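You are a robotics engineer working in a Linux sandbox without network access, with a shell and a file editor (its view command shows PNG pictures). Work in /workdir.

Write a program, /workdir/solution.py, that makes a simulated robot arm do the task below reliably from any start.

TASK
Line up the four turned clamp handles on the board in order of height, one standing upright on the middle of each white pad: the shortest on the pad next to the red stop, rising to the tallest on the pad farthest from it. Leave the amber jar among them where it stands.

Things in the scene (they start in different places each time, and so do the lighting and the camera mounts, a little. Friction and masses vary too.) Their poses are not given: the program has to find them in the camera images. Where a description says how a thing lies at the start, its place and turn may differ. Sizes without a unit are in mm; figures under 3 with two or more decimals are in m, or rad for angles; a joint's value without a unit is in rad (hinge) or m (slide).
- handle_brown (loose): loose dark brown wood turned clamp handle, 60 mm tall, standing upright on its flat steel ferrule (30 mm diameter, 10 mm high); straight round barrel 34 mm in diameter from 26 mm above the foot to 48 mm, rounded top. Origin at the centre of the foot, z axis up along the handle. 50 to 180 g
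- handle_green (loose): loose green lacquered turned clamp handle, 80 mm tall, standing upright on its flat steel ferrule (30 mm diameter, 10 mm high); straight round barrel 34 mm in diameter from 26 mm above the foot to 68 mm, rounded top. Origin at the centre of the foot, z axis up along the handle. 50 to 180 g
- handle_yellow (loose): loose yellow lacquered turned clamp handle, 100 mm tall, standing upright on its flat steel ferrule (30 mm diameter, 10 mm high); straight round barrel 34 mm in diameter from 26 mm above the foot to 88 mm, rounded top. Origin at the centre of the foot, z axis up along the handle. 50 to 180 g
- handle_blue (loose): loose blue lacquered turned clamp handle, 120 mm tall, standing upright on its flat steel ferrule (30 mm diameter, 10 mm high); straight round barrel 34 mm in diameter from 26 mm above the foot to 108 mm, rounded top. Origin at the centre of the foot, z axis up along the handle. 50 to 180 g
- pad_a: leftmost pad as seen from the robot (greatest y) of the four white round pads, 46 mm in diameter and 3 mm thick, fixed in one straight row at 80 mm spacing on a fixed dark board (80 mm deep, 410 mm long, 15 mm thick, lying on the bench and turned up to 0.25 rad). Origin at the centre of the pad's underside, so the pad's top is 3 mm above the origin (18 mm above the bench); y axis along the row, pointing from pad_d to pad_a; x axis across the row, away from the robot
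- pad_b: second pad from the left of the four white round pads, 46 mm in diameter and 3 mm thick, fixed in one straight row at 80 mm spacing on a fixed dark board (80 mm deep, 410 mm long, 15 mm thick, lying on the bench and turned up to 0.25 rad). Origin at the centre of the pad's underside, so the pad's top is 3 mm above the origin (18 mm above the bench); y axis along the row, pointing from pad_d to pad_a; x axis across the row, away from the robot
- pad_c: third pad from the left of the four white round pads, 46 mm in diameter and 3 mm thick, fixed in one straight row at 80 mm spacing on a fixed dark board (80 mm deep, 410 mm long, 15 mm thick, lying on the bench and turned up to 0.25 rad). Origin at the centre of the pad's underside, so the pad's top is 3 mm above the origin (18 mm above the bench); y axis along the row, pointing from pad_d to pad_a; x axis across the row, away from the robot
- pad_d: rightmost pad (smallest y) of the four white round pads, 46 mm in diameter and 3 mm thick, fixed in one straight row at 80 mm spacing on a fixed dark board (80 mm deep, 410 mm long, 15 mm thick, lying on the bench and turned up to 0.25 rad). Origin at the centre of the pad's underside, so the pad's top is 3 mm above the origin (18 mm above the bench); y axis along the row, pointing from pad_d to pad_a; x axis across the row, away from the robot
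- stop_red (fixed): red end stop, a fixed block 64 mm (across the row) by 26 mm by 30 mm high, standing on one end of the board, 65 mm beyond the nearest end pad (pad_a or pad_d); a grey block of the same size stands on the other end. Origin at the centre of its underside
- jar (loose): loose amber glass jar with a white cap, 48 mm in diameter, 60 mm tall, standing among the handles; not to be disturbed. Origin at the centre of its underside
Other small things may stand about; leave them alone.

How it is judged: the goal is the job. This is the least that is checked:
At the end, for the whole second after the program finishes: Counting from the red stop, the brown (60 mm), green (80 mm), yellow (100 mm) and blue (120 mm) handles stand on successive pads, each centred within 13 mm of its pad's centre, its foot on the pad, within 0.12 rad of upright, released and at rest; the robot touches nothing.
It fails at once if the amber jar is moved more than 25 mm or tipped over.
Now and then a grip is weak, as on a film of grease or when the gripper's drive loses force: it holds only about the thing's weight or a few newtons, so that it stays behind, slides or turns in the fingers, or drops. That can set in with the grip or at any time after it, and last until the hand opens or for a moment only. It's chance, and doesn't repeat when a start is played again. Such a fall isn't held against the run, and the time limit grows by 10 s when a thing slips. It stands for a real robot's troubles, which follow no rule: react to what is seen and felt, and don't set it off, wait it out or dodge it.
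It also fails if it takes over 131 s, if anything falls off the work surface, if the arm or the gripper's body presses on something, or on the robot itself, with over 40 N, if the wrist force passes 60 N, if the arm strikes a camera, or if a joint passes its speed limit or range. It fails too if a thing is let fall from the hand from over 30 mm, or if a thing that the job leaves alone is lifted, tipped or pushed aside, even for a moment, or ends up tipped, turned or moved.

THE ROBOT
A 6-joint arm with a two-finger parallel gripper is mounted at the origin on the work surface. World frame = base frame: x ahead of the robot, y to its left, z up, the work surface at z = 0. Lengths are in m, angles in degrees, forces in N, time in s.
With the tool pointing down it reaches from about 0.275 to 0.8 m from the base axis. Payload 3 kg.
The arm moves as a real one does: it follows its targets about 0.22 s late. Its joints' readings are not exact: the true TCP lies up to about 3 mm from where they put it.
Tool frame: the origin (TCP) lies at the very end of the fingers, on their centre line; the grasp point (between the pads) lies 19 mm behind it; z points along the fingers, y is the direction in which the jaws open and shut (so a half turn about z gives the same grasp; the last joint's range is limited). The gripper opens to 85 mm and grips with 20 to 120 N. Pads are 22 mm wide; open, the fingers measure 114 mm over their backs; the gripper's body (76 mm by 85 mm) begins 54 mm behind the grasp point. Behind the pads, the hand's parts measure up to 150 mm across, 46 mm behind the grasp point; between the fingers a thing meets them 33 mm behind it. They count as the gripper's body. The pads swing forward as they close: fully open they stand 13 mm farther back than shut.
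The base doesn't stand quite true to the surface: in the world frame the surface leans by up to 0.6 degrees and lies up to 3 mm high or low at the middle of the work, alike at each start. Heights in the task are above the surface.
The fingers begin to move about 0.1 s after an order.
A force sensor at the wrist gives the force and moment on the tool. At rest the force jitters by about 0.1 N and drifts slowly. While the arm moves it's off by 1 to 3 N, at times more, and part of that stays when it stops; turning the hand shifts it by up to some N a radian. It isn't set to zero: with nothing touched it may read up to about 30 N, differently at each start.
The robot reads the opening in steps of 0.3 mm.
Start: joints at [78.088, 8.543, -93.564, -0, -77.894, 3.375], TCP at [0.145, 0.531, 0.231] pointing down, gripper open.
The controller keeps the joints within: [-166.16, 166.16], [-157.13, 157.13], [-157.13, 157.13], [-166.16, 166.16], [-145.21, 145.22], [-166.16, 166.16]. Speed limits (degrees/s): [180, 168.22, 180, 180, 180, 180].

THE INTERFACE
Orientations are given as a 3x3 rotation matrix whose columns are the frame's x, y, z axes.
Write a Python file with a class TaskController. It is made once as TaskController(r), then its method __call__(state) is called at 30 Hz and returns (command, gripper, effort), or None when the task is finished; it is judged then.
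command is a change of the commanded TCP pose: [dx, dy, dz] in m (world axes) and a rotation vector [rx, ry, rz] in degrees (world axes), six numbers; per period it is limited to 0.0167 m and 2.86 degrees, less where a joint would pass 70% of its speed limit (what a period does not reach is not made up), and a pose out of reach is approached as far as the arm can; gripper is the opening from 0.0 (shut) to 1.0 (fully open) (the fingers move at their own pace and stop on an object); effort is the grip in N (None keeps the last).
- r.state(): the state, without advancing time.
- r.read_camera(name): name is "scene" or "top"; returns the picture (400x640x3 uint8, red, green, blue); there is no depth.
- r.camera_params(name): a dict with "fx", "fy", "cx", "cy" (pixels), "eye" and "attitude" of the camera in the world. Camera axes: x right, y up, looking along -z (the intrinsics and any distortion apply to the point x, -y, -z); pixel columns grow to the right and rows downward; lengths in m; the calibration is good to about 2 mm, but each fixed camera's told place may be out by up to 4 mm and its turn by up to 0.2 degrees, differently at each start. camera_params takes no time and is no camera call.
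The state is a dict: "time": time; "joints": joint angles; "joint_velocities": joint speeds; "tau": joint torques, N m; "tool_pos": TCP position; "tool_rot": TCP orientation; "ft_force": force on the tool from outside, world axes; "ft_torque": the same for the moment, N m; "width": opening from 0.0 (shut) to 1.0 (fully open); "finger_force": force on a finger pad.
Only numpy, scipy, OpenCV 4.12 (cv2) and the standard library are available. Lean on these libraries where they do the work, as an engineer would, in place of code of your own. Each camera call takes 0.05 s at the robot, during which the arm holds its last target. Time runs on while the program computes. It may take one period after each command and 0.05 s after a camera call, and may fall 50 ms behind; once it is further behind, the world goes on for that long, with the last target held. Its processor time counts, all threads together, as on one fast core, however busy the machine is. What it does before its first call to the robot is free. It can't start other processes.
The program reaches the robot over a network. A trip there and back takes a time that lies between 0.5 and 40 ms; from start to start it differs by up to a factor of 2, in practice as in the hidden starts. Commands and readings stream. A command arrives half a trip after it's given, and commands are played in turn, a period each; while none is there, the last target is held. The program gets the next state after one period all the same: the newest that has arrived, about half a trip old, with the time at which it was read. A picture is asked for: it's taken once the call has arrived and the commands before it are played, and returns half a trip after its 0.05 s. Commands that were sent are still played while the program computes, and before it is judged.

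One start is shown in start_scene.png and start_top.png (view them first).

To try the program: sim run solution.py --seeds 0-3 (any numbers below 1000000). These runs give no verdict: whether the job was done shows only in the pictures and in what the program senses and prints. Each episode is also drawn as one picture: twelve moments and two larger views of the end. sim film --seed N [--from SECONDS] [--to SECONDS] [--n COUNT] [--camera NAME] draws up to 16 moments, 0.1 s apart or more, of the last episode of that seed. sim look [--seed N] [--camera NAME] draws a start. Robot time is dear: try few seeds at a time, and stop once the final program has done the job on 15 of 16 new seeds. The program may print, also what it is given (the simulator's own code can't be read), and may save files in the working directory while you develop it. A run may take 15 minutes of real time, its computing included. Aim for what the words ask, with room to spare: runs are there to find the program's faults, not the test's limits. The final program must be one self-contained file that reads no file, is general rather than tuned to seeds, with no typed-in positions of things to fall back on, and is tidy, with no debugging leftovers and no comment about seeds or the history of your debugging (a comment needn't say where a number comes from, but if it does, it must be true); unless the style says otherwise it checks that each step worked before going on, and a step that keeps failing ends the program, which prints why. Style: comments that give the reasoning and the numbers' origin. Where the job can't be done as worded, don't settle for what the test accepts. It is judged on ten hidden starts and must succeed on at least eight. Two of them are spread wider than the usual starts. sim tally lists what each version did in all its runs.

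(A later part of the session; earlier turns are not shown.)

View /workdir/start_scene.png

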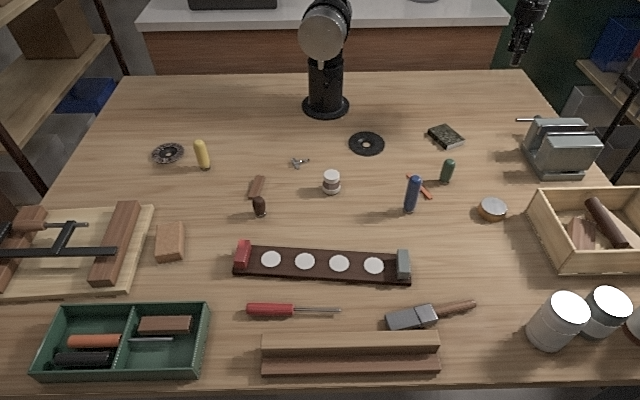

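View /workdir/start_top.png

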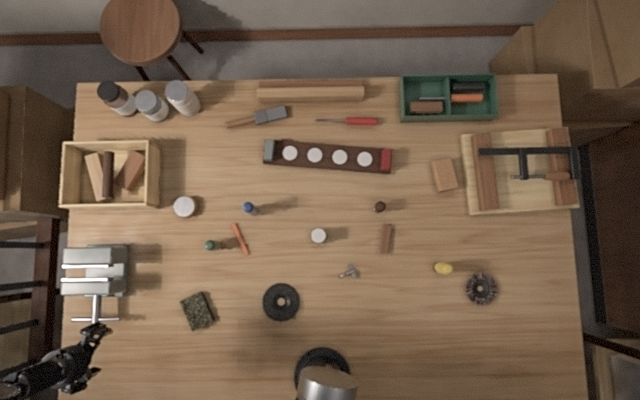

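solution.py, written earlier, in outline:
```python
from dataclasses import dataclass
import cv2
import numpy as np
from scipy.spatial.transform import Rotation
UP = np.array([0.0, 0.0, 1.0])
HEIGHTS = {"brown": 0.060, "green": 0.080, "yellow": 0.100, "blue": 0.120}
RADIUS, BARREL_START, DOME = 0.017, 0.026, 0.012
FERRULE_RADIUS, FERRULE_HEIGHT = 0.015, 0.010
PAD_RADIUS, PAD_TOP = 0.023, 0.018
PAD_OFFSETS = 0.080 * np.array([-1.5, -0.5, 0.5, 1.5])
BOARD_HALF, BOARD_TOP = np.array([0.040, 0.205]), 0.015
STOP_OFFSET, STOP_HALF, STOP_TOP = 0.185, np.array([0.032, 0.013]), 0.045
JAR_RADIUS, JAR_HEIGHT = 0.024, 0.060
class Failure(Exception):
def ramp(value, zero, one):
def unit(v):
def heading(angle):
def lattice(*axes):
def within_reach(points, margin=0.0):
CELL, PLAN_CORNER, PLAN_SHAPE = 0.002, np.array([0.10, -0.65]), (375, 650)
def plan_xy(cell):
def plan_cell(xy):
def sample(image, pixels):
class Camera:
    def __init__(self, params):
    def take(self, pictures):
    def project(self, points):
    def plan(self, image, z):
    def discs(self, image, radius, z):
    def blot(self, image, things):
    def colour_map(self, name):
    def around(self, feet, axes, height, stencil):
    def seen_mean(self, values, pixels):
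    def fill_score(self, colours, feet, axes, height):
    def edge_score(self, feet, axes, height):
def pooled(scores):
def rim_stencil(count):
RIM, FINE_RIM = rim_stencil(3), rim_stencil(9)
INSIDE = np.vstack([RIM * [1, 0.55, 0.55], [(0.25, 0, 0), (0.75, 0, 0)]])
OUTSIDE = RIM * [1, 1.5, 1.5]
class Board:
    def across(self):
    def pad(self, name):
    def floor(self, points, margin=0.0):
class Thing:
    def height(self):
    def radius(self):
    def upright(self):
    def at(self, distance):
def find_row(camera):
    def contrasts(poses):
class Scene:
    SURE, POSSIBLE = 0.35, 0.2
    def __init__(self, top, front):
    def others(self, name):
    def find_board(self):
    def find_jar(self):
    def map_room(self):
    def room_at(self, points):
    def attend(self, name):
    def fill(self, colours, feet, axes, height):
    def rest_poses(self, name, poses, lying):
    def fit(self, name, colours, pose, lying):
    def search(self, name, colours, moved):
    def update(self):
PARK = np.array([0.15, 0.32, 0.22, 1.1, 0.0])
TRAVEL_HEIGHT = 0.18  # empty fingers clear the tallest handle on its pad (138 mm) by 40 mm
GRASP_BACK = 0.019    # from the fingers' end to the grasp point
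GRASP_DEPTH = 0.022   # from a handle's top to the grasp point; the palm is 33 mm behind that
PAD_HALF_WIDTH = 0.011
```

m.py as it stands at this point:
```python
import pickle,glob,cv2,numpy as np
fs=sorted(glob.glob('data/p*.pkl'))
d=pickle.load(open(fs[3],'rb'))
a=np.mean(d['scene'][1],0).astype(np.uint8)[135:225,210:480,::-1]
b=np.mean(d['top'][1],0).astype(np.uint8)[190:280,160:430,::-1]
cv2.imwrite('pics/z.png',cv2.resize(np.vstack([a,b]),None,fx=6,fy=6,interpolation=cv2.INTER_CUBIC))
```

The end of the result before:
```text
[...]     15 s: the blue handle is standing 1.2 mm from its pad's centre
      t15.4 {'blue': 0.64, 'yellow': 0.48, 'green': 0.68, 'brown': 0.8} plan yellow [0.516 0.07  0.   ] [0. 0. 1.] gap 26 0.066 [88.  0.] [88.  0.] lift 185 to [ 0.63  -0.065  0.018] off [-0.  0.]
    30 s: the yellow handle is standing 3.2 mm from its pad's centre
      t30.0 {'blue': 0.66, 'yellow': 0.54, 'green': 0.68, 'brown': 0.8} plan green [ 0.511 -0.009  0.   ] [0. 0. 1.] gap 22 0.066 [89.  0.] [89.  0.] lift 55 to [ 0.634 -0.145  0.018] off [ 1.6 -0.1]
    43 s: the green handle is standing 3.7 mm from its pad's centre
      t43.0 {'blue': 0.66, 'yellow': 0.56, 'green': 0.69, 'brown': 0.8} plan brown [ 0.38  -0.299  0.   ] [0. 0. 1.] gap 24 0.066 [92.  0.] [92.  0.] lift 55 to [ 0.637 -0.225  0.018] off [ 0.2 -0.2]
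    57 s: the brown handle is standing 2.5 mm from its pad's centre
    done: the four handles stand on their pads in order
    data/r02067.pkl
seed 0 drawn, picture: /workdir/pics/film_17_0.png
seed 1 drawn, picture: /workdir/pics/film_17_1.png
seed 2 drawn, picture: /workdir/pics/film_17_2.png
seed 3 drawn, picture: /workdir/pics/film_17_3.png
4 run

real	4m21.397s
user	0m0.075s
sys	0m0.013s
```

```bash
cd /workdir; cat > t4.py <<'E'
from solution import *
import pickle,sys
np.set_printoptions(suppress=True,linewidth=200,precision=3)
def replay(f,upto=99,verbose=True):
    log,pics,par=pickle.load(open(f,'rb'))
    cams={n:Camera(par[n]) for n in('top','scene')};s=None
    for t,ims,exp in pics[:upto]:
        for n,c in cams.items(): c.take(ims[n])
        if s is None: s=Scene(*cams.values());miss=[]
        else:
            for n,(f_,a) in exp.items(): s.handles[n]=Thing(n,f_,a)
            miss=s.update()
        if verbose: print('%.1f'%t,miss,[(n[:2],h.foot.round(3).tolist(),'up' if h.upright else round(np.degrees(np.arctan2(h.axis[1],h.axis[0]))),round(float(h.score),2)) for n,h in s.handles.items()])
        yield s,ims
def draw(s,ims,names=HEIGHTS,k=5,R=36):
    row=[]
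    for c,n in zip(s.cameras,('top','scene')):
        im=cv2.resize(np.mean(ims[n],0).astype(np.uint8)[...,::-1],None,fx=k,fy=k,interpolation=cv2.INTER_CUBIC)
        for h in s.handles.values():
            for p in c.around(h.foot[None],h.axis[None],h.height,FINE_RIM)[0]: cv2.circle(im,np.rint(p*k+k/2-.5).astype(int).tolist(),1,(0,0,255),-1)
            cv2.circle(im,np.rint(c.project(h.foot)[0]*k+k/2-.5).astype(int).tolist(),2,(255,0,255),-1)
        for nm in names:
            h=s.handles[nm];u,v=np.rint(c.project(h.at(h.height/2))[0]*k).astype(int);row.append(cv2.getRectSubPix(im,(R*k,R*k),(float(u),float(v))))
    return np.hstack(row)
if __name__=='__main__':
    rows=[]
    for f in sys.argv[1:]:
        for s,ims in replay(f): pass
        rows.append(draw(s,ims,R=44))
    cv2.imwrite('pics/z.png',np.vstack(rows))
E
python3 t4.py data/r22010.pkl data/r72520.pkl data/r69395.pkl data/r02067.pkl
cat > t5.py <<'E'
import pickle,sys,numpy as np
np.set_printoptions(suppress=True,linewidth=200,precision=1)
log,pics,par=pickle.load(open(sys.argv[1],'rb'))
if len(sys.argv)>2:
  for st,p,h,o in log[::int(sys.argv[4]) if len(sys.argv)>4 else 1]:
    if float(sys.argv[2])<st['time']<float(sys.argv[3]): print('%.2f'%st['time'],st['tool_pos']*1e3,'%.1f'%(p[2]*1e3),h,'w %.1f ff %.1f'%(st['width']*85,st['finger_force']),st['ft_force'],st['ft_torque']*100)
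else:
  F=np.array([l[0]['ft_force'] for l in log]);z=F[:,2]-np.median(F[:,2]);last=-9
  for i,(st,p,h,o) in enumerate(log):
    if abs(z[i])>6 and st['time']>last+1.5: last=st['time'];print('  force t%.1f %s peak %.0f'%(last,'place' if h else 'grip',np.abs(z[i:i+40]).max()),end=';')
    if h and st['finger_force']<40 and log[i-1][0]['finger_force']>=40: print('  WEAK t%.1f'%st['time'],end=';')
  print()
E
for f in 22010 72520 69395 02067; do python3 t5.py data/r$f.pkl; done
```

View /workdir/pics/z.png

View /workdir/pics/film_17_2.png

```text
1.3 [] [('bl', [0.354, -0.277, 0.0], 'up', 0.74), ('ye', [0.417, -0.172, 0.0], 'up', 0.54), ('gr', [0.318, 0.329, 0.0], 'up', 0.47), ('br', [0.398, 0.191, 0.0], 'up', 0.9)]
15.2 [] [('bl', [0.619, 0.008, 0.018], 'up', 0.71), ('ye', [0.417, -0.172, 0.0], 'up', 0.52), ('gr', [0.318, 0.329, 0.0], 'up', 0.49), ('br', [0.398, 0.191, 0.0], 'up', 0.92)]
28.0 [] [('bl', [0.619, 0.008, 0.018], 'up', 0.73), ('ye', [0.602, -0.073, 0.018], 'up', 0.53), ('gr', [0.318, 0.329, 0.0], 'up', 0.49), ('br', [0.398, 0.191, 0.0], 'up', 0.92)]
42.4 [] [('bl', [0.619, 0.008, 0.018], 'up', 0.73), ('ye', [0.603, -0.073, 0.018], 'up', 0.54), ('gr', [0.318, 0.329, 0.0], 'up', 0.49), ('br', [0.558, -0.229, 0.018], 'up', 0.54)]
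56.3 [] [('bl', [0.619, 0.008, 0.018], 'up', 0.73), ('ye', [0.602, -0.074, 0.018], 'up', 0.56), ('gr', [0.582, -0.153, 0.018], 'up', 0.63), ('br', [0.558, -0.229, 0.018], 'up', 0.45)]
1.3 [] [('bl', [0.498, -0.185, 0.0], 'up', 0.79), ('ye', [0.484, -0.358, 0.0], 'up', 0.48), ('gr', [0.394, 0.16, 0.0], 'up', 0.67), ('br', [0.33, 0.36, 0.0], 'up', 0.63)]
15.1 [] [('bl', [0.525, 0.076, 0.018], 'up', 0.73), ('ye', [0.483, -0.358, 0.0], 'up', 0.45), ('gr', [0.394, 0.16, 0.0], 'up', 0.68), ('br', [0.33, 0.36, 0.0], 'up', 0.71)]
28.8 [] [('bl', [0.525, 0.076, 0.018], 'up', 0.74), ('ye', [0.544, -0.004, 0.018], 'up', 0.67), ('gr', [0.394, 0.16, 0.0], 'up', 0.68), ('br', [0.33, 0.359, 0.0], 'up', 0.69)]
42.6 [] [('bl', [0.525, 0.076, 0.018], 'up', 0.73), ('ye', [0.544, -0.004, 0.018], 'up', 0.67), ('gr', [0.56, -0.082, 0.018], 'up', 0.71), ('br', [0.33, 0.359, 0.0], 'up', 0.69)]
58.5 [] [('bl', [0.525, 0.076, 0.018], 'up', 0.71), ('ye', [0.544, -0.005, 0.018], 'up', 0.67), ('gr', [0.56, -0.082, 0.018], 'up', 0.72), ('br', [0.574, -0.159, 0.018], 'up', 0.5)]
1.3 [] [('bl', [0.459, 0.103, 0.0], 'up', 0.8), ('ye', [0.351, -0.266, 0.0], 'up', 0.45), ('gr', [0.413, 0.393, 0.0], 'up', 0.6), ('br', [0.469, -0.153, 0.0], 'up', 0.8)]
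14.5 [] [('bl', [0.619, 0.022, 0.018], 'up', 0.65), ('ye', [0.351, -0.267, 0.0], 'up', 0.36), ('gr', [0.413, 0.393, 0.0], 'up', 0.6), ('br', [0.469, -0.153, 0.0], 'up', 0.81)]
28.0 [] [('bl', [0.62, 0.022, 0.018], 'up', 0.66), ('ye', [0.608, -0.056, 0.018], 'up', 0.52), ('gr', [0.413, 0.393, 0.0], 'up', 0.6), ('br', [0.469, -0.153, 0.0], 'up', 0.82)]
39.5 [] [('bl', [0.62, 0.022, 0.018], 'up', 0.66), ('ye', [0.599, -0.057, 0.018], 'up', 0.54), ('gr', [0.413, 0.393, 0.0], 'up', 0.6), ('br', [0.469, -0.153, 0.0], 'up', 0.79)]
52.5 [] [('bl', [0.62, 0.022, 0.018], 'up', 0.64), ('ye', [0.599, -0.057, 0.018], 'up', 0.56), ('gr', [0.413, 0.393, 0.0], 'up', 0.59), ('br', [0.664, 0.046, 0.035], 163, 0.6)]
53.3 [] [('bl', [0.62, 0.021, 0.018], 'up', 0.75), ('ye', [0.605, -0.057, 0.018], 'up', 0.5), ('gr', [0.413, 0.393, 0.0], 'up', 0.57), ('br', [0.642, 0.052, 0.018], 'up', 0.54)]
68.6 [] [('bl', [0.62, 0.021, 0.018], 'up', 0.74), ('ye', [0.606, -0.057, 0.018], 'up', 0.51), ('gr', [0.587, -0.134, 0.018], 'up', 0.75), ('br', [0.639, 0.053, 0.018], 'up', 0.58)]
1.3 [] [('bl', [0.464, 0.364, 0.0], 'up', 0.63), ('ye', [0.516, 0.07, 0.0], 'up', 0.54), ('gr', [0.508, -0.009, 0.0], 'up', 0.69), ('br', [0.38, -0.299, 0.0], 'up', 0.79)]
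15.4 [] [('bl', [0.627, 0.016, 0.018], 'up', 0.64), ('ye', [0.516, 0.07, 0.0], 'up', 0.48), ('gr', [0.508, -0.009, 0.0], 'up', 0.68), ('br', [0.38, -0.299, 0.0], 'up', 0.8)]
30.0 [] [('bl', [0.627, 0.016, 0.018], 'up', 0.66), ('ye', [0.634, -0.065, 0.018], 'up', 0.54), ('gr', [0.511, -0.009, 0.0], 'up', 0.68), ('br', [0.38, -0.299, 0.0], 'up', 0.8)]
43.0 [] [('bl', [0.626, 0.016, 0.018], 'up', 0.66), ('ye', [0.633, -0.065, 0.018], 'up', 0.56), ('gr', [0.631, -0.147, 0.018], 'up', 0.69), ('br', [0.38, -0.299, 0.0], 'up', 0.8)]
57.3 [] [('bl', [0.627, 0.016, 0.018], 'up', 0.67), ('ye', [0.633, -0.065, 0.018], 'up', 0.55), ('gr', [0.631, -0.147, 0.018], 'up', 0.69), ('br', [0.635, -0.225, 0.018], 'up', 0.36)]
  force t6.4 grip peak 14;  WEAK t8.0;  force t19.9 grip peak 14;  force t24.9 place peak 27;  force t32.0 grip peak 22;  force t38.9 place peak 32;  force t46.2 grip peak 21;  force t53.1 place peak 33;
  force t6.3 grip peak 23;  force t7.8 place peak 23;  force t12.6 place peak 34;  force t20.3 grip peak 13;  force t26.0 place peak 35;  force t32.8 grip peak 24;  force t39.6 place peak 36;  force t46.5 grip peak 17;  WEAK t48.4;  force t55.1 place peak 34;
  force t5.6 grip peak 20;  force t7.1 place peak 20;  force t11.6 place peak 26;  force t19.3 grip peak 17;  force t25.0 place peak 29;  force t32.7 grip peak 10;  force t36.5 place peak 29;  force t44.5 grip peak 18;  force t49.1 place peak 33;  force t57.3 grip peak 18;  force t65.4 place peak 33;
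  force t5.4 grip peak 16;  force t12.6 place peak 26;  force t19.7 grip peak 19;  force t27.0 place peak 26;  force t34.5 grip peak 22;  force t39.7 place peak 28;  force t48.3 grip peak 22;  force t53.8 place peak 27;
```

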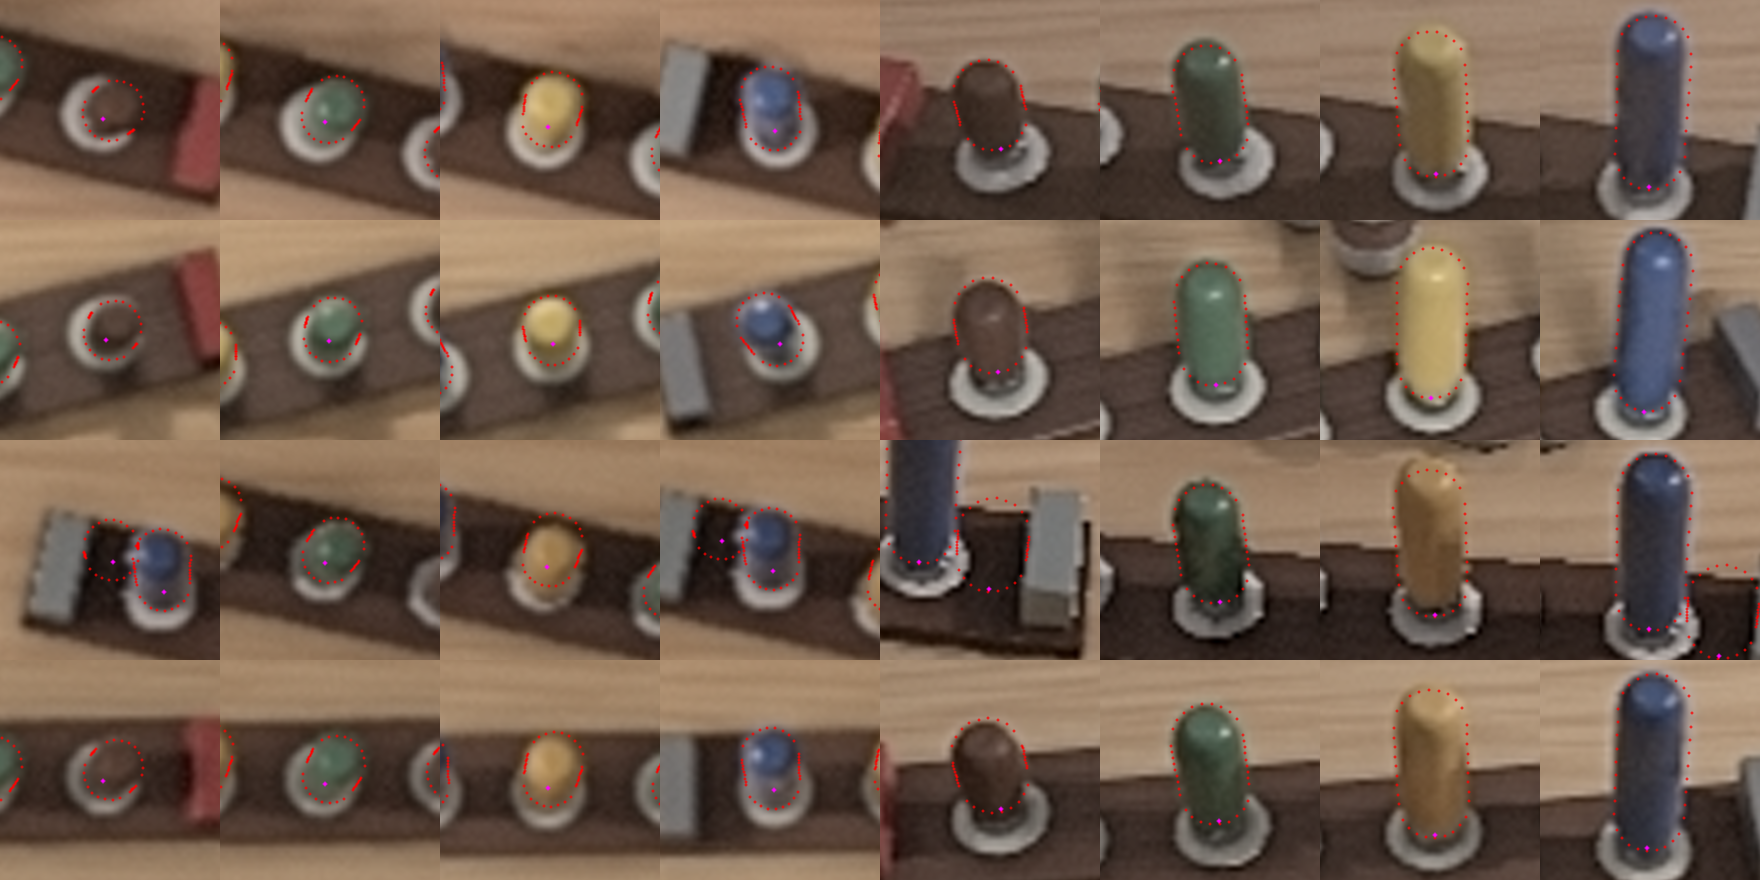

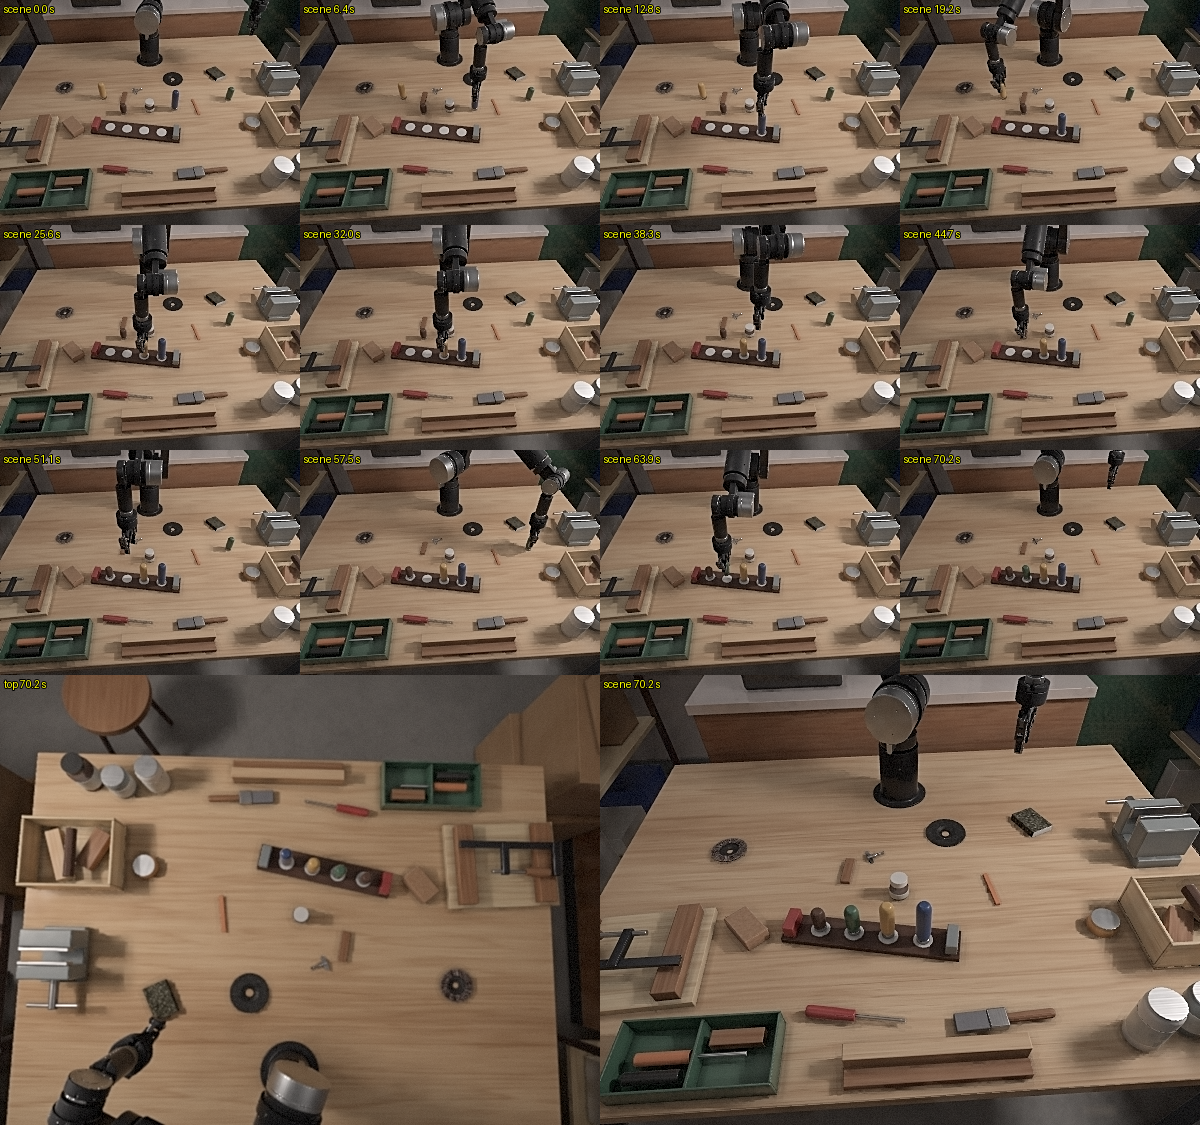

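```bash
cd /workdir; python3 t5.py data/r22010.pkl 6.2 13 4; echo; python3 t5.py data/r72520.pkl 48 56 8; echo; python3 t5.py data/r72520.pkl 39.4 40.4 1;echo; python3 t5.py data/r72520.pkl 6.1 8.6 2
```

```text
6.26 [ 353.7 -277.1   80. ] 79.0 False w 50.6 ff 0.0 [  6.3  11.7 -19.7] [ 28.8 -37.9 -13.2]
6.39 [ 353.8 -277.3   80. ] 79.0 False w 32.4 ff 58.5 [ 5.3 11.9 -7.6] [ 44.4   0.4 -12.2]
6.53 [ 353.8 -277.3   79.9] 79.0 False w 32.4 ff 58.5 [ 5.5 12.2 -5.8] [ 47.4  -0.7 -12.9]
6.66 [ 353.8 -277.3   79.9] 79.0 False w 32.4 ff 58.5 [ 5.5 12.2 -5.8] [ 47.5  -0.4 -13.1]
6.79 [ 353.8 -277.3   79.9] 79.2 True w 32.4 ff 58.5 [ 5.5 12.2 -5.8] [ 46.7  -0.2 -12.3]
6.92 [ 353.8 -277.3   79.9] 83.8 True w 32.4 ff 58.5 [ 5.5 12.3 -5.8] [ 46.5  -0.4 -12.7]
7.06 [ 353.8 -277.3   79.9] 96.7 True w 32.4 ff 58.5 [ 5.8 12.  -5.9] [ 44.8  -4.9 -12.6]
7.19 [ 350.5 -275.    82.3] 112.4 True w 32.4 ff 59.5 [  6.1  12.1 -21.6] [ 29.5 -36.3 -13.4]
7.33 [ 350.3 -274.9   96.7] 126.6 True w 32.4 ff 59.5 [  6.6  11.9 -21.5] [ 27.8 -37.5 -12.5]
7.46 [ 353.1 -276.7  115. ] 133.4 True w 32.4 ff 59.4 [  6.3  12.1 -20.8] [ 27.3 -38.8 -13.2]
7.59 [ 353.7 -277.2  127. ] 134.0 True w 32.4 ff 59.4 [  6.4  11.8 -20.9] [ 28.9 -37.6 -12.9]
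7.72 [ 353.7 -277.1  131.9] 134.0 True w 32.4 ff 59.4 [  6.2  11.9 -21.3] [ 29.  -36.6 -13.3]
7.86 [ 353.9 -277.3  133.6] 134.0 True w 32.4 ff 59.4 [  6.4  11.9 -21.2] [ 30.7 -36.3 -13. ]
7.99 [ 358.1 -278.3  137.1] 134.0 True w 32.1 ff 60.5 [  5.1  11.  -20.9] [ 25.7 -30.7 -13.3]
8.12 [ 371.2 -274.6  137.8] 134.0 True w 32.8 ff 31.9 [  5.3  11.5 -20.7] [ 26.8 -31.1 -12.5]
8.26 [ 391.1 -266.7  136.1] 134.0 True w 32.8 ff 31.8 [  6.5  11.2 -21.2] [ 27.6 -34.9 -12.9]
8.39 [ 414.3 -256.7  135.1] 134.0 True w 32.8 ff 31.8 [  6.1  11.5 -20.6] [ 27.8 -35.7 -12.7]
8.53 [ 437.9 -245.3  134.9] 134.0 True w 32.8 ff 31.8 [  6.   12.1 -21.5] [ 27.1 -36.8 -12.6]
8.66 [ 460.9 -232.4  134.9] 134.0 True w 32.8 ff 31.8 [  6.3  10.4 -21.7] [ 27.8 -37.1 -12.4]
8.79 [ 483.  -217.7  134.8] 134.0 True w 32.8 ff 31.8 [  6.9  11.6 -21.2] [ 27.9 -36.9 -13.1]
8.93 [ 504.  -201.4  134.7] 134.0 True w 32.8 ff 31.8 [  5.8  11.3 -20.7] [ 28.5 -37.9 -12.4]
9.06 [ 523.5 -183.4  134.6] 134.0 True w 32.8 ff 31.8 [  5.6  11.1 -21. ] [ 27.9 -37.1 -12.7]
9.19 [ 541.4 -163.8  134.5] 134.0 True w 32.8 ff 31.8 [  6.5  10.7 -21.2] [ 26.7 -37.7 -12.5]
9.32 [ 557.7 -142.9  134.4] 134.0 True w 32.8 ff 31.8 [  6.7  11.7 -21.2] [ 28.7 -37.9 -13.2]
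9.46 [ 572.2 -120.6  134.4] 134.0 True w 32.8 ff 31.8 [  6.3  11.1 -20.7] [ 26.9 -38.7 -12.9]
9.59 [584.9 -97.3 134.3] 134.0 True w 32.8 ff 31.8 [  7.1  11.3 -20.6] [ 28.4 -38.1 -12.6]
9.72 [595.9 -73.1 134.3] 134.0 True w 32.8 ff 31.8 [  6.2  11.5 -21.6] [ 27.2 -38.6 -12.5]
9.86 [605.1 -48.4 134.2] 134.0 True w 32.8 ff 31.8 [  5.9  11.5 -21. ] [ 29.5 -37.5 -12.7]
9.99 [612.1 -25.1 134.2] 134.0 True w 32.8 ff 31.8 [  5.8  12.8 -21.7] [ 31.5 -37.8 -12.6]
10.12 [616.3  -7.8 134.2] 134.0 True w 32.8 ff 31.8 [  6.7  12.6 -21.4] [ 34.7 -39.6 -13.4]
10.26 [618.3   1.3 134.3] 134.0 True w 32.8 ff 31.8 [  5.9  12.  -21.4] [ 31.4 -38.3 -13. ]
10.39 [619.    4.4 134.5] 134.0 True w 32.8 ff 31.8 [  6.2  11.8 -21.2] [ 30.5 -37.4 -12.6]
10.53 [619.2   5.3 134.6] 133.3 True w 32.8 ff 31.8 [  6.2  11.7 -21.1] [ 29.3 -36.1 -12.4]
10.66 [619.3   5.6 134.4] 130.4 True w 32.8 ff 31.8 [  6.4  11.5 -21. ] [ 28.6 -36.5 -12.9]
10.79 [619.    5.7 133.3] 127.5 True w 32.8 ff 31.8 [  5.9  11.4 -20.9] [ 28.6 -37.3 -13.6]
10.93 [619.7   5.9 131.7] 124.6 True w 32.8 ff 31.8 [  6.2  11.5 -21.2] [ 29.5 -35.5 -13.1]
11.06 [621.7   6.1 130. ] 121.7 True w 32.8 ff 31.8 [  6.7  11.7 -20.7] [ 29.5 -39.3 -13. ]
11.19 [620.8   6.1 126. ] 118.8 True w 32.8 ff 31.8 [  5.9  11.8 -21.4] [ 28.1 -36.2 -12.7]
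11.32 [619.9   6.  122. ] 115.9 True w 32.8 ff 31.8 [  5.7  11.5 -21.3] [ 29.  -36.2 -12.3]
11.46 [619.7   6.  118.9] 113.0 True w 32.8 ff 31.8 [  6.4  11.5 -21.3] [ 28.4 -37.  -11.9]
11.59 [619.6   6.  115.8] 110.0 True w 32.8 ff 31.8 [  6.2  11.9 -21. ] [ 29.5 -36.6 -12.9]
11.72 [619.5   6.  112.8] 107.1 True w 32.8 ff 31.8 [  6.4  11.5 -20.8] [ 29.3 -38.  -12.4]
11.86 [619.5   6.  109.8] 104.2 True w 32.8 ff 31.8 [  6.2  11.5 -21. ] [ 29.4 -37.  -13.4]
11.99 [619.4   6.  106.9] 101.3 True w 32.8 ff 31.8 [  6.5  11.7 -21.2] [ 28.1 -36.9 -13.1]
12.12 [619.4   6.  104. ] 98.4 True w 32.8 ff 31.8 [  6.5  11.5 -21.1] [ 28.7 -37.8 -12.9]
12.26 [619.4   6.  101.1] 95.5 True w 32.8 ff 31.8 [  6.2  12.1 -21.1] [ 28.6 -36.7 -13.3]
12.39 [619.5   6.   98.3] 92.6 True w 33.1 ff 31.4 [  6.   11.7 -16.4] [ 27.6 -31.2 -13.2]
12.53 [619.6   6.   96.6] 98.3 True w 33.1 ff 31.8 [  6.   11.9 -16.7] [ 33.4 -26.6 -13.2]
12.66 [619.6   6.   96.6] 98.3 False w 33.1 ff 31.7 [  6.2  11.9 -17.1] [ 33.4 -25.5 -13.5]
12.79 [619.6   6.   96.5] 98.3 False w 48.7 ff 0.0 [  6.4  12.  -19.3] [ 30.2 -37.5 -13.6]
12.93 [619.6   6.   96.5] 99.7 False w 56.1 ff 0.0 [  6.5  11.8 -19.4] [ 29.4 -37.8 -13.1]

48.18 [329.8 359.6 119.3] 124.0 True w 32.4 ff 59.4 [ 3.4 -9.8 -5.4] [-12.9  -0.8  -8.2]
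48.45 [330.  358.5 124.5] 124.0 True w 33.1 ff 13.1 [ 2.6 -9.7 -5.7] [-11.9   1.5  -7.4]
48.72 [331.2 336.7 125.9] 124.0 True w 33.1 ff 10.2 [ 2.7 -9.7 -5.9] [-10.8  -0.1  -7.9]
48.98 [332.5 288.6 125.5] 124.0 True w 33.1 ff 10.2 [ 2.8 -9.5 -5.9] [-12.3  -0.3  -7.3]
49.25 [335.5 236.2 125.6] 124.0 True w 33.1 ff 10.2 [  3.3 -10.   -5.5] [-12.1   0.7  -7.2]
49.52 [340.  183.4 125.6] 124.0 True w 33.1 ff 10.2 [  2.9 -10.3  -5.6] [-12.6  -0.2  -7.4]
49.78 [346.4 130.7 125.6] 124.0 True w 33.1 ff 10.2 [  3.  -10.   -5.8] [-12.7   0.8  -8.2]
50.05 [355.3  78.4 125.7] 124.0 True w 33.1 ff 10.2 [ 3.  -9.4 -5.4] [-12.6   0.5  -7.8]
50.32 [363.1  26.  124.9] 124.0 True w 33.1 ff 10.2 [ 2.7 -9.8 -5.9] [-13.5   3.4  -6.9]
50.58 [377.5 -23.9 125.4] 124.0 True w 33.1 ff 10.2 [ 3.2 -9.6 -5.6] [-13.4  -0.1  -8.7]
50.85 [399.7 -71.4 126.1] 124.0 True w 33.1 ff 10.2 [ 3.  -9.8 -5.5] [-13.8   0.8  -7.3]
51.12 [ 430.5 -113.9  127. ] 124.0 True w 33.1 ff 10.2 [ 2.4 -9.9 -5.8] [-14.1   1.   -7.7]
51.38 [ 473.7 -146.3  127.8] 124.0 True w 33.1 ff 10.2 [ 3.2 -9.9 -5.6] [-14.4   1.9  -7.6]
51.65 [ 523.6 -162.5  128.4] 124.0 True w 33.1 ff 10.2 [ 2.8 -9.8 -5.3] [-13.5  -0.4  -7. ]
51.92 [ 560.8 -166.5  127.7] 124.0 True w 33.1 ff 10.2 [  3.1 -10.4  -5.4] [-13.9  -2.2  -8. ]
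52.18 [ 574.1 -161.1  125. ] 115.5 True w 33.1 ff 10.2 [ 3.  -9.8 -5.1] [-11.7  -2.4  -7.2]
52.45 [ 579.4 -159.8  112.9] 82.5 True w 33.1 ff 10.2 [ 3.  -9.6 -4.5] [-13.3  -4.1  -6.6]
52.72 [ 577.4 -158.7   82.8] 74.0 True w 33.1 ff 10.2 [ 2.3 -9.6 -5.8] [-13.2   0.1  -7.1]
52.98 [ 577.4 -158.7   75.8] 74.0 True w 33.1 ff 10.2 [ 2.9 -9.7 -5.4] [-11.9  -0.5  -6.7]
53.25 [ 577.4 -158.7   73.5] 68.2 True w 33.1 ff 10.2 [ 2.9 -9.7 -5.4] [-11.4  -0.4  -7.5]
53.52 [ 577.2 -158.6   67.9] 62.4 True w 33.1 ff 10.2 [ 2.6 -9.6 -5.6] [-13.1  -0.6  -7.4]
53.78 [ 577.2 -158.6   62.1] 56.6 True w 33.1 ff 10.2 [ 2.6 -9.8 -5.5] [-12.4   0.1  -7.4]
54.05 [ 577.2 -158.6   56.3] 50.8 True w 33.1 ff 10.2 [ 2.7 -9.7 -5.5] [-12.3  -0.7  -7.5]
54.32 [ 577.2 -158.6   50.5] 45.0 True w 33.1 ff 10.2 [ 3.  -9.9 -5.4] [-13.    0.1  -7.7]
54.58 [ 577.2 -158.6   44.7] 39.2 True w 33.1 ff 10.2 [  2.8 -10.1  -5.5] [-12.9  -0.3  -7.7]
54.85 [ 577.2 -158.6   38.9] 33.4 True w 33.1 ff 10.2 [ 3.  -9.8 -5.6] [-13.2  -0.6  -7.6]
55.12 [ 577.2 -158.6   33.2] 29.0 True w 33.1 ff 10.8 [ 2.5 -9.8 -3.7] [-13.7   7.8  -7.3]
55.38 [ 577.5 -158.7   33.1] 33.1 False w 32.4 ff 59.0 [-1.1 -7.9 28.4] [ 1.2 78.9 -9.2]
55.65 [ 577.2 -158.6   32.6] 33.1 False w 55.8 ff 0.0 [ 3.1 -9.6 -4.6] [-13.3  -1.   -8. ]
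55.92 [ 576.3 -158.4   32.6] 67.8 False w 56.1 ff 0.0 [ 3.  -9.2 -5.8] [-13.1  -0.9  -7.6]

39.43 [558.9 -81.1  58.2] 52.6 True w 32.8 ff 32.3 [ 3.  -9.3 -6. ] [-12.6  -1.3  -6.2]
39.47 [558.9 -81.1  57.5] 51.9 True w 32.8 ff 32.3 [ 2.9 -9.1 -6. ] [-11.6  -0.9  -4.7]
39.50 [558.9 -81.2  56.7] 51.2 True w 32.8 ff 32.3 [ 2.9 -9.3 -6. ] [-12.5  -0.7  -6.2]
39.53 [558.9 -81.2  56. ] 50.5 True w 32.8 ff 32.7 [ 2.7 -8.9 -2.4] [-4.8  4.4 -7.5]
39.57 [559.1 -81.2  55.7] 49.7 True w 32.4 ff 58.2 [ 1.3 -9.  15.4] [-7.3 66.5 -8.1]
39.60 [559.1 -81.2  55.7] 55.7 True w 32.4 ff 59.9 [-1.6 -8.4 30.6] [ -3.6 101.3  -8.3]
39.63 [559.1 -81.2  55.7] 55.7 True w 32.4 ff 59.9 [-1.5 -8.3 30.4] [ -5.2 100.1  -8.9]
39.67 [559.1 -81.2  55.7] 55.7 True w 32.4 ff 59.9 [-1.6 -8.3 30.4] [ -5.1 100.6  -8.2]
39.70 [559.1 -81.2  55.7] 55.7 True w 32.4 ff 59.9 [-1.5 -8.3 30.4] [ -4.6 100.3  -8.6]
39.73 [559.1 -81.2  55.7] 55.7 True w 32.4 ff 59.9 [-1.6 -8.2 30.3] [ -4.7 100.6  -8.9]
39.77 [559.1 -81.2  55.7] 55.7 False w 32.4 ff 59.9 [-1.6 -8.3 30.4] [ -4.5 100.2  -8.2]
39.80 [559.1 -81.2  55.7] 55.7 False w 32.4 ff 59.9 [-1.6 -8.3 30.4] [ -4.8 100.1  -7.9]
39.83 [559.1 -81.2  55.7] 55.7 False w 32.4 ff 59.9 [-1.6 -8.3 30.4] [-4.6 99.4 -8.6]
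39.87 [559.  -81.2  55.4] 55.7 False w 33.7 ff 0.1 [ 5.  -9.6 -2.6] [-12.  -17.4  -6.4]
39.90 [558.9 -81.2  55.3] 55.7 False w 38.3 ff 0.0 [ 3.8 -9.9 -3.3] [-16.2  -7.8  -6.4]
39.93 [558.8 -81.1  55.1] 55.7 False w 43.2 ff 0.0 [ 2.4 -9.4 -5.7] [-12.3   4.4  -6.1]
39.97 [558.8 -81.1  55.2] 55.7 False w 48.0 ff 0.0 [ 3.2 -9.1 -4.5] [-10.9  -2.2  -6.9]
40.00 [558.8 -81.2  55.2] 55.7 False w 52.9 ff 0.0 [ 3.2 -9.6 -4.4] [-14.7  -2.6  -6.1]
40.03 [558.8 -81.1  55.2] 55.7 False w 55.8 ff 0.0 [ 3.1 -9.5 -5. ] [-13.2  -0.5  -6.3]
40.07 [558.8 -81.1  55.2] 55.8 False w 55.8 ff 0.0 [ 3.2 -9.3 -4.7] [-11.7  -1.2  -5.8]
40.10 [558.8 -81.2  55.2] 56.2 False w 56.1 ff 0.0 [ 3.1 -9.6 -4.6] [-12.9  -1.4  -6.5]
40.13 [558.8 -81.1  55.2] 57.3 False w 56.1 ff 0.0 [ 3.  -9.4 -4.7] [-12.5   0.3  -6.7]
40.17 [558.8 -81.1  55.2] 59.3 False w 56.1 ff 0.0 [ 3.1 -9.3 -4.7] [-12.3  -1.5  -6. ]
40.20 [558.8 -81.2  55.2] 62.6 False w 56.1 ff 0.0 [ 3.1 -9.4 -4.7] [-13.2  -1.1  -6.4]
40.23 [558.8 -81.1  55.2] 67.4 False w 56.1 ff 0.0 [ 3.1 -9.3 -4.7] [-12.6  -0.6  -6.5]
40.27 [558.8 -81.1  55.2] 73.6 False w 56.1 ff 0.0 [ 3.1 -9.4 -4.8] [-13.1  -1.   -6.5]
40.30 [558.7 -81.1  55.2] 81.2 False w 56.1 ff 0.0 [ 3.6 -9.5 -4.7] [-13.2  -3.4  -6.1]
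40.33 [558.  -81.1  55.3] 89.7 False w 56.1 ff 0.0 [ 3.4 -9.4 -5.6] [-13.6  -2.7  -6.5]
40.37 [556.6 -81.   56.2] 98.8 False w 56.1 ff 0.0 [ 3.4 -9.6 -5.7] [-12.6  -3.6  -7. ]

6.12 [ 498.7 -185.1   80. ] 79.0 False w 50.6 ff 0.0 [ 2.9 -9.5 -5. ] [-13.6  -0.5  -6.3]
6.19 [ 498.7 -185.1   79.9] 79.0 False w 40.6 ff 0.0 [ 2.8 -9.5 -5.1] [-13.6  -0.1  -6.9]
6.26 [ 498.8 -185.2   80. ] 79.0 False w 32.1 ff 58.8 [  4.1 -10.    3.1] [-14.6  -1.6  -6.7]
6.33 [ 498.7 -185.1   79.9] 79.0 False w 32.1 ff 59.1 [ 2.2 -9.2  7.5] [-9.4 -0.7 -5.7]
6.39 [ 498.7 -185.1   79.9] 79.0 False w 32.1 ff 59.1 [ 2.2 -9.3  7.6] [-9.6 -1.4 -6.3]
6.46 [ 498.7 -185.1   79.8] 79.0 False w 32.1 ff 60.0 [ 2.3 -9.3 -5.6] [-11.1   3.6  -6.1]
6.53 [ 498.7 -185.1   79.8] 79.0 False w 32.8 ff 36.1 [ 2.7 -9.5 -6.3] [-12.6   0.1  -6.6]
6.59 [ 498.7 -185.1   79.8] 79.0 False w 32.8 ff 28.5 [ 2.8 -9.4 -5.4] [-13.6   2.1  -7. ]
6.66 [ 498.7 -185.1   79.8] 79.0 False w 32.8 ff 27.7 [ 2.7 -9.4 -5.6] [-13.5   3.   -7.1]
6.72 [ 498.7 -185.1   79.8] 79.0 False w 34.1 ff 0.0 [ 2.7 -9.5 -4.9] [-13.1  -0.1  -6.5]
6.79 [ 498.7 -185.1   79.8] 79.0 False w 43.5 ff 0.0 [ 2.9 -9.5 -4.8] [-12.9  -0.4  -6.4]
6.86 [ 498.7 -185.1   79.8] 79.0 False w 53.5 ff 0.0 [ 2.8 -9.3 -5. ] [-13.2  -0.8  -6.5]
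6.92 [ 498.7 -185.1   79.8] 79.0 False w 62.9 ff 0.0 [ 2.9 -9.4 -5. ] [-13.2  -0.2  -6.5]
6.99 [ 498.7 -185.1   79.8] 79.0 False w 65.9 ff 0.0 [ 2.9 -9.4 -5. ] [-13.5  -0.6  -6.9]
7.06 [ 498.7 -185.1   79.8] 79.0 False w 65.9 ff 0.0 [ 2.8 -9.4 -5. ] [-13.1  -0.5  -7.2]
7.12 [ 498.7 -185.1   79.8] 79.0 False w 60.4 ff 0.0 [ 2.9 -9.4 -5. ] [-13.4  -0.4  -6.2]
7.19 [ 498.7 -185.1   79.8] 79.0 False w 50.6 ff 0.0 [ 2.7 -9.4 -5. ] [-14.3  -0.7  -6.6]
7.26 [ 498.7 -185.1   79.8] 79.0 False w 40.6 ff 0.0 [ 2.8 -9.4 -5. ] [-13.1   0.4  -6.2]
7.33 [ 498.9 -185.2   79.8] 79.0 False w 32.1 ff 60.3 [  7.8 -10.4   6.1] [-20.1 -49.8  -7.4]
7.39 [ 498.9 -185.2   79.8] 79.0 False w 32.1 ff 61.7 [ 1.9 -9.3 17.4] [-12.   28.5  -7.2]
7.46 [ 498.9 -185.2   79.8] 79.0 False w 32.1 ff 61.7 [ 1.9 -9.3 17.4] [-12.9  28.5  -7.7]
7.53 [ 498.9 -185.2   79.8] 79.0 False w 32.1 ff 61.7 [ 1.8 -9.2 17.2] [-12.   27.6  -7.1]
7.59 [ 498.9 -185.2   79.8] 79.0 False w 32.1 ff 61.7 [ 1.8 -9.3 17.3] [-11.3  28.   -7.5]
7.66 [ 498.9 -185.2   79.8] 79.0 False w 32.1 ff 61.7 [ 1.7 -9.3 17.4] [-11.6  28.   -7.4]
7.72 [ 498.9 -185.2   79.8] 79.2 True w 32.1 ff 61.7 [ 1.9 -9.3 17.3] [-11.6  27.5  -7.7]
7.79 [ 498.9 -185.2   79.8] 80.5 True w 32.1 ff 61.7 [ 1.8 -9.3 17.3] [-11.   27.5  -8.2]
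7.86 [ 498.9 -185.2   79.8] 83.8 True w 32.1 ff 61.7 [ 1.9 -9.3 17.3] [-12.2  27.7  -7.3]
7.92 [ 498.9 -185.2   79.8] 89.5 True w 32.1 ff 61.7 [ 1.8 -9.3 17.3] [-11.9  26.7  -7.1]
7.99 [ 498.9 -185.2   79.8] 96.7 True w 32.1 ff 61.7 [ 1.9 -9.3 17.4] [-12.   27.2  -7.3]
8.06 [ 498.3 -185.    79.9] 104.5 True w 32.1 ff 59.4 [ 3.9 -9.7 -2.9] [-22.5 -24.8  -6.6]
8.12 [ 495.6 -184.2   81.3] 112.4 True w 32.1 ff 59.5 [ 3.2 -9.5 -7.5] [-13.1   0.8  -7.5]
8.19 [ 493.3 -183.5   86. ] 120.1 True w 32.1 ff 59.5 [ 2.4 -8.8 -7.8] [-11.2   4.2  -7.7]
8.26 [ 494.1 -183.7   94.6] 126.6 True w 32.1 ff 59.5 [ 2.4 -9.7 -7. ] [-13.2   0.9  -6.8]
8.32 [ 496.2 -184.3  104.7] 131.2 True w 32.1 ff 59.5 [ 2.8 -9.3 -6.4] [-14.5  -2.1  -7.1]
8.39 [ 497.7 -184.8  114. ] 133.4 True w 32.1 ff 59.5 [ 3.1 -9.6 -5.7] [-14.1  -2.   -6.9]
8.46 [ 498.4 -185.   121.5] 134.0 True w 32.1 ff 59.5 [ 3.1 -9.5 -6.1] [-13.7  -1.9  -7.1]
8.53 [ 498.7 -185.1  126.8] 134.0 True w 32.1 ff 59.5 [ 2.8 -9.5 -6.2] [-12.9  -1.1  -5.9]
8.59 [ 498.7 -185.1  130. ] 134.0 True w 32.1 ff 59.5 [ 2.9 -9.4 -6.2] [-12.7  -0.3  -6.9]
```

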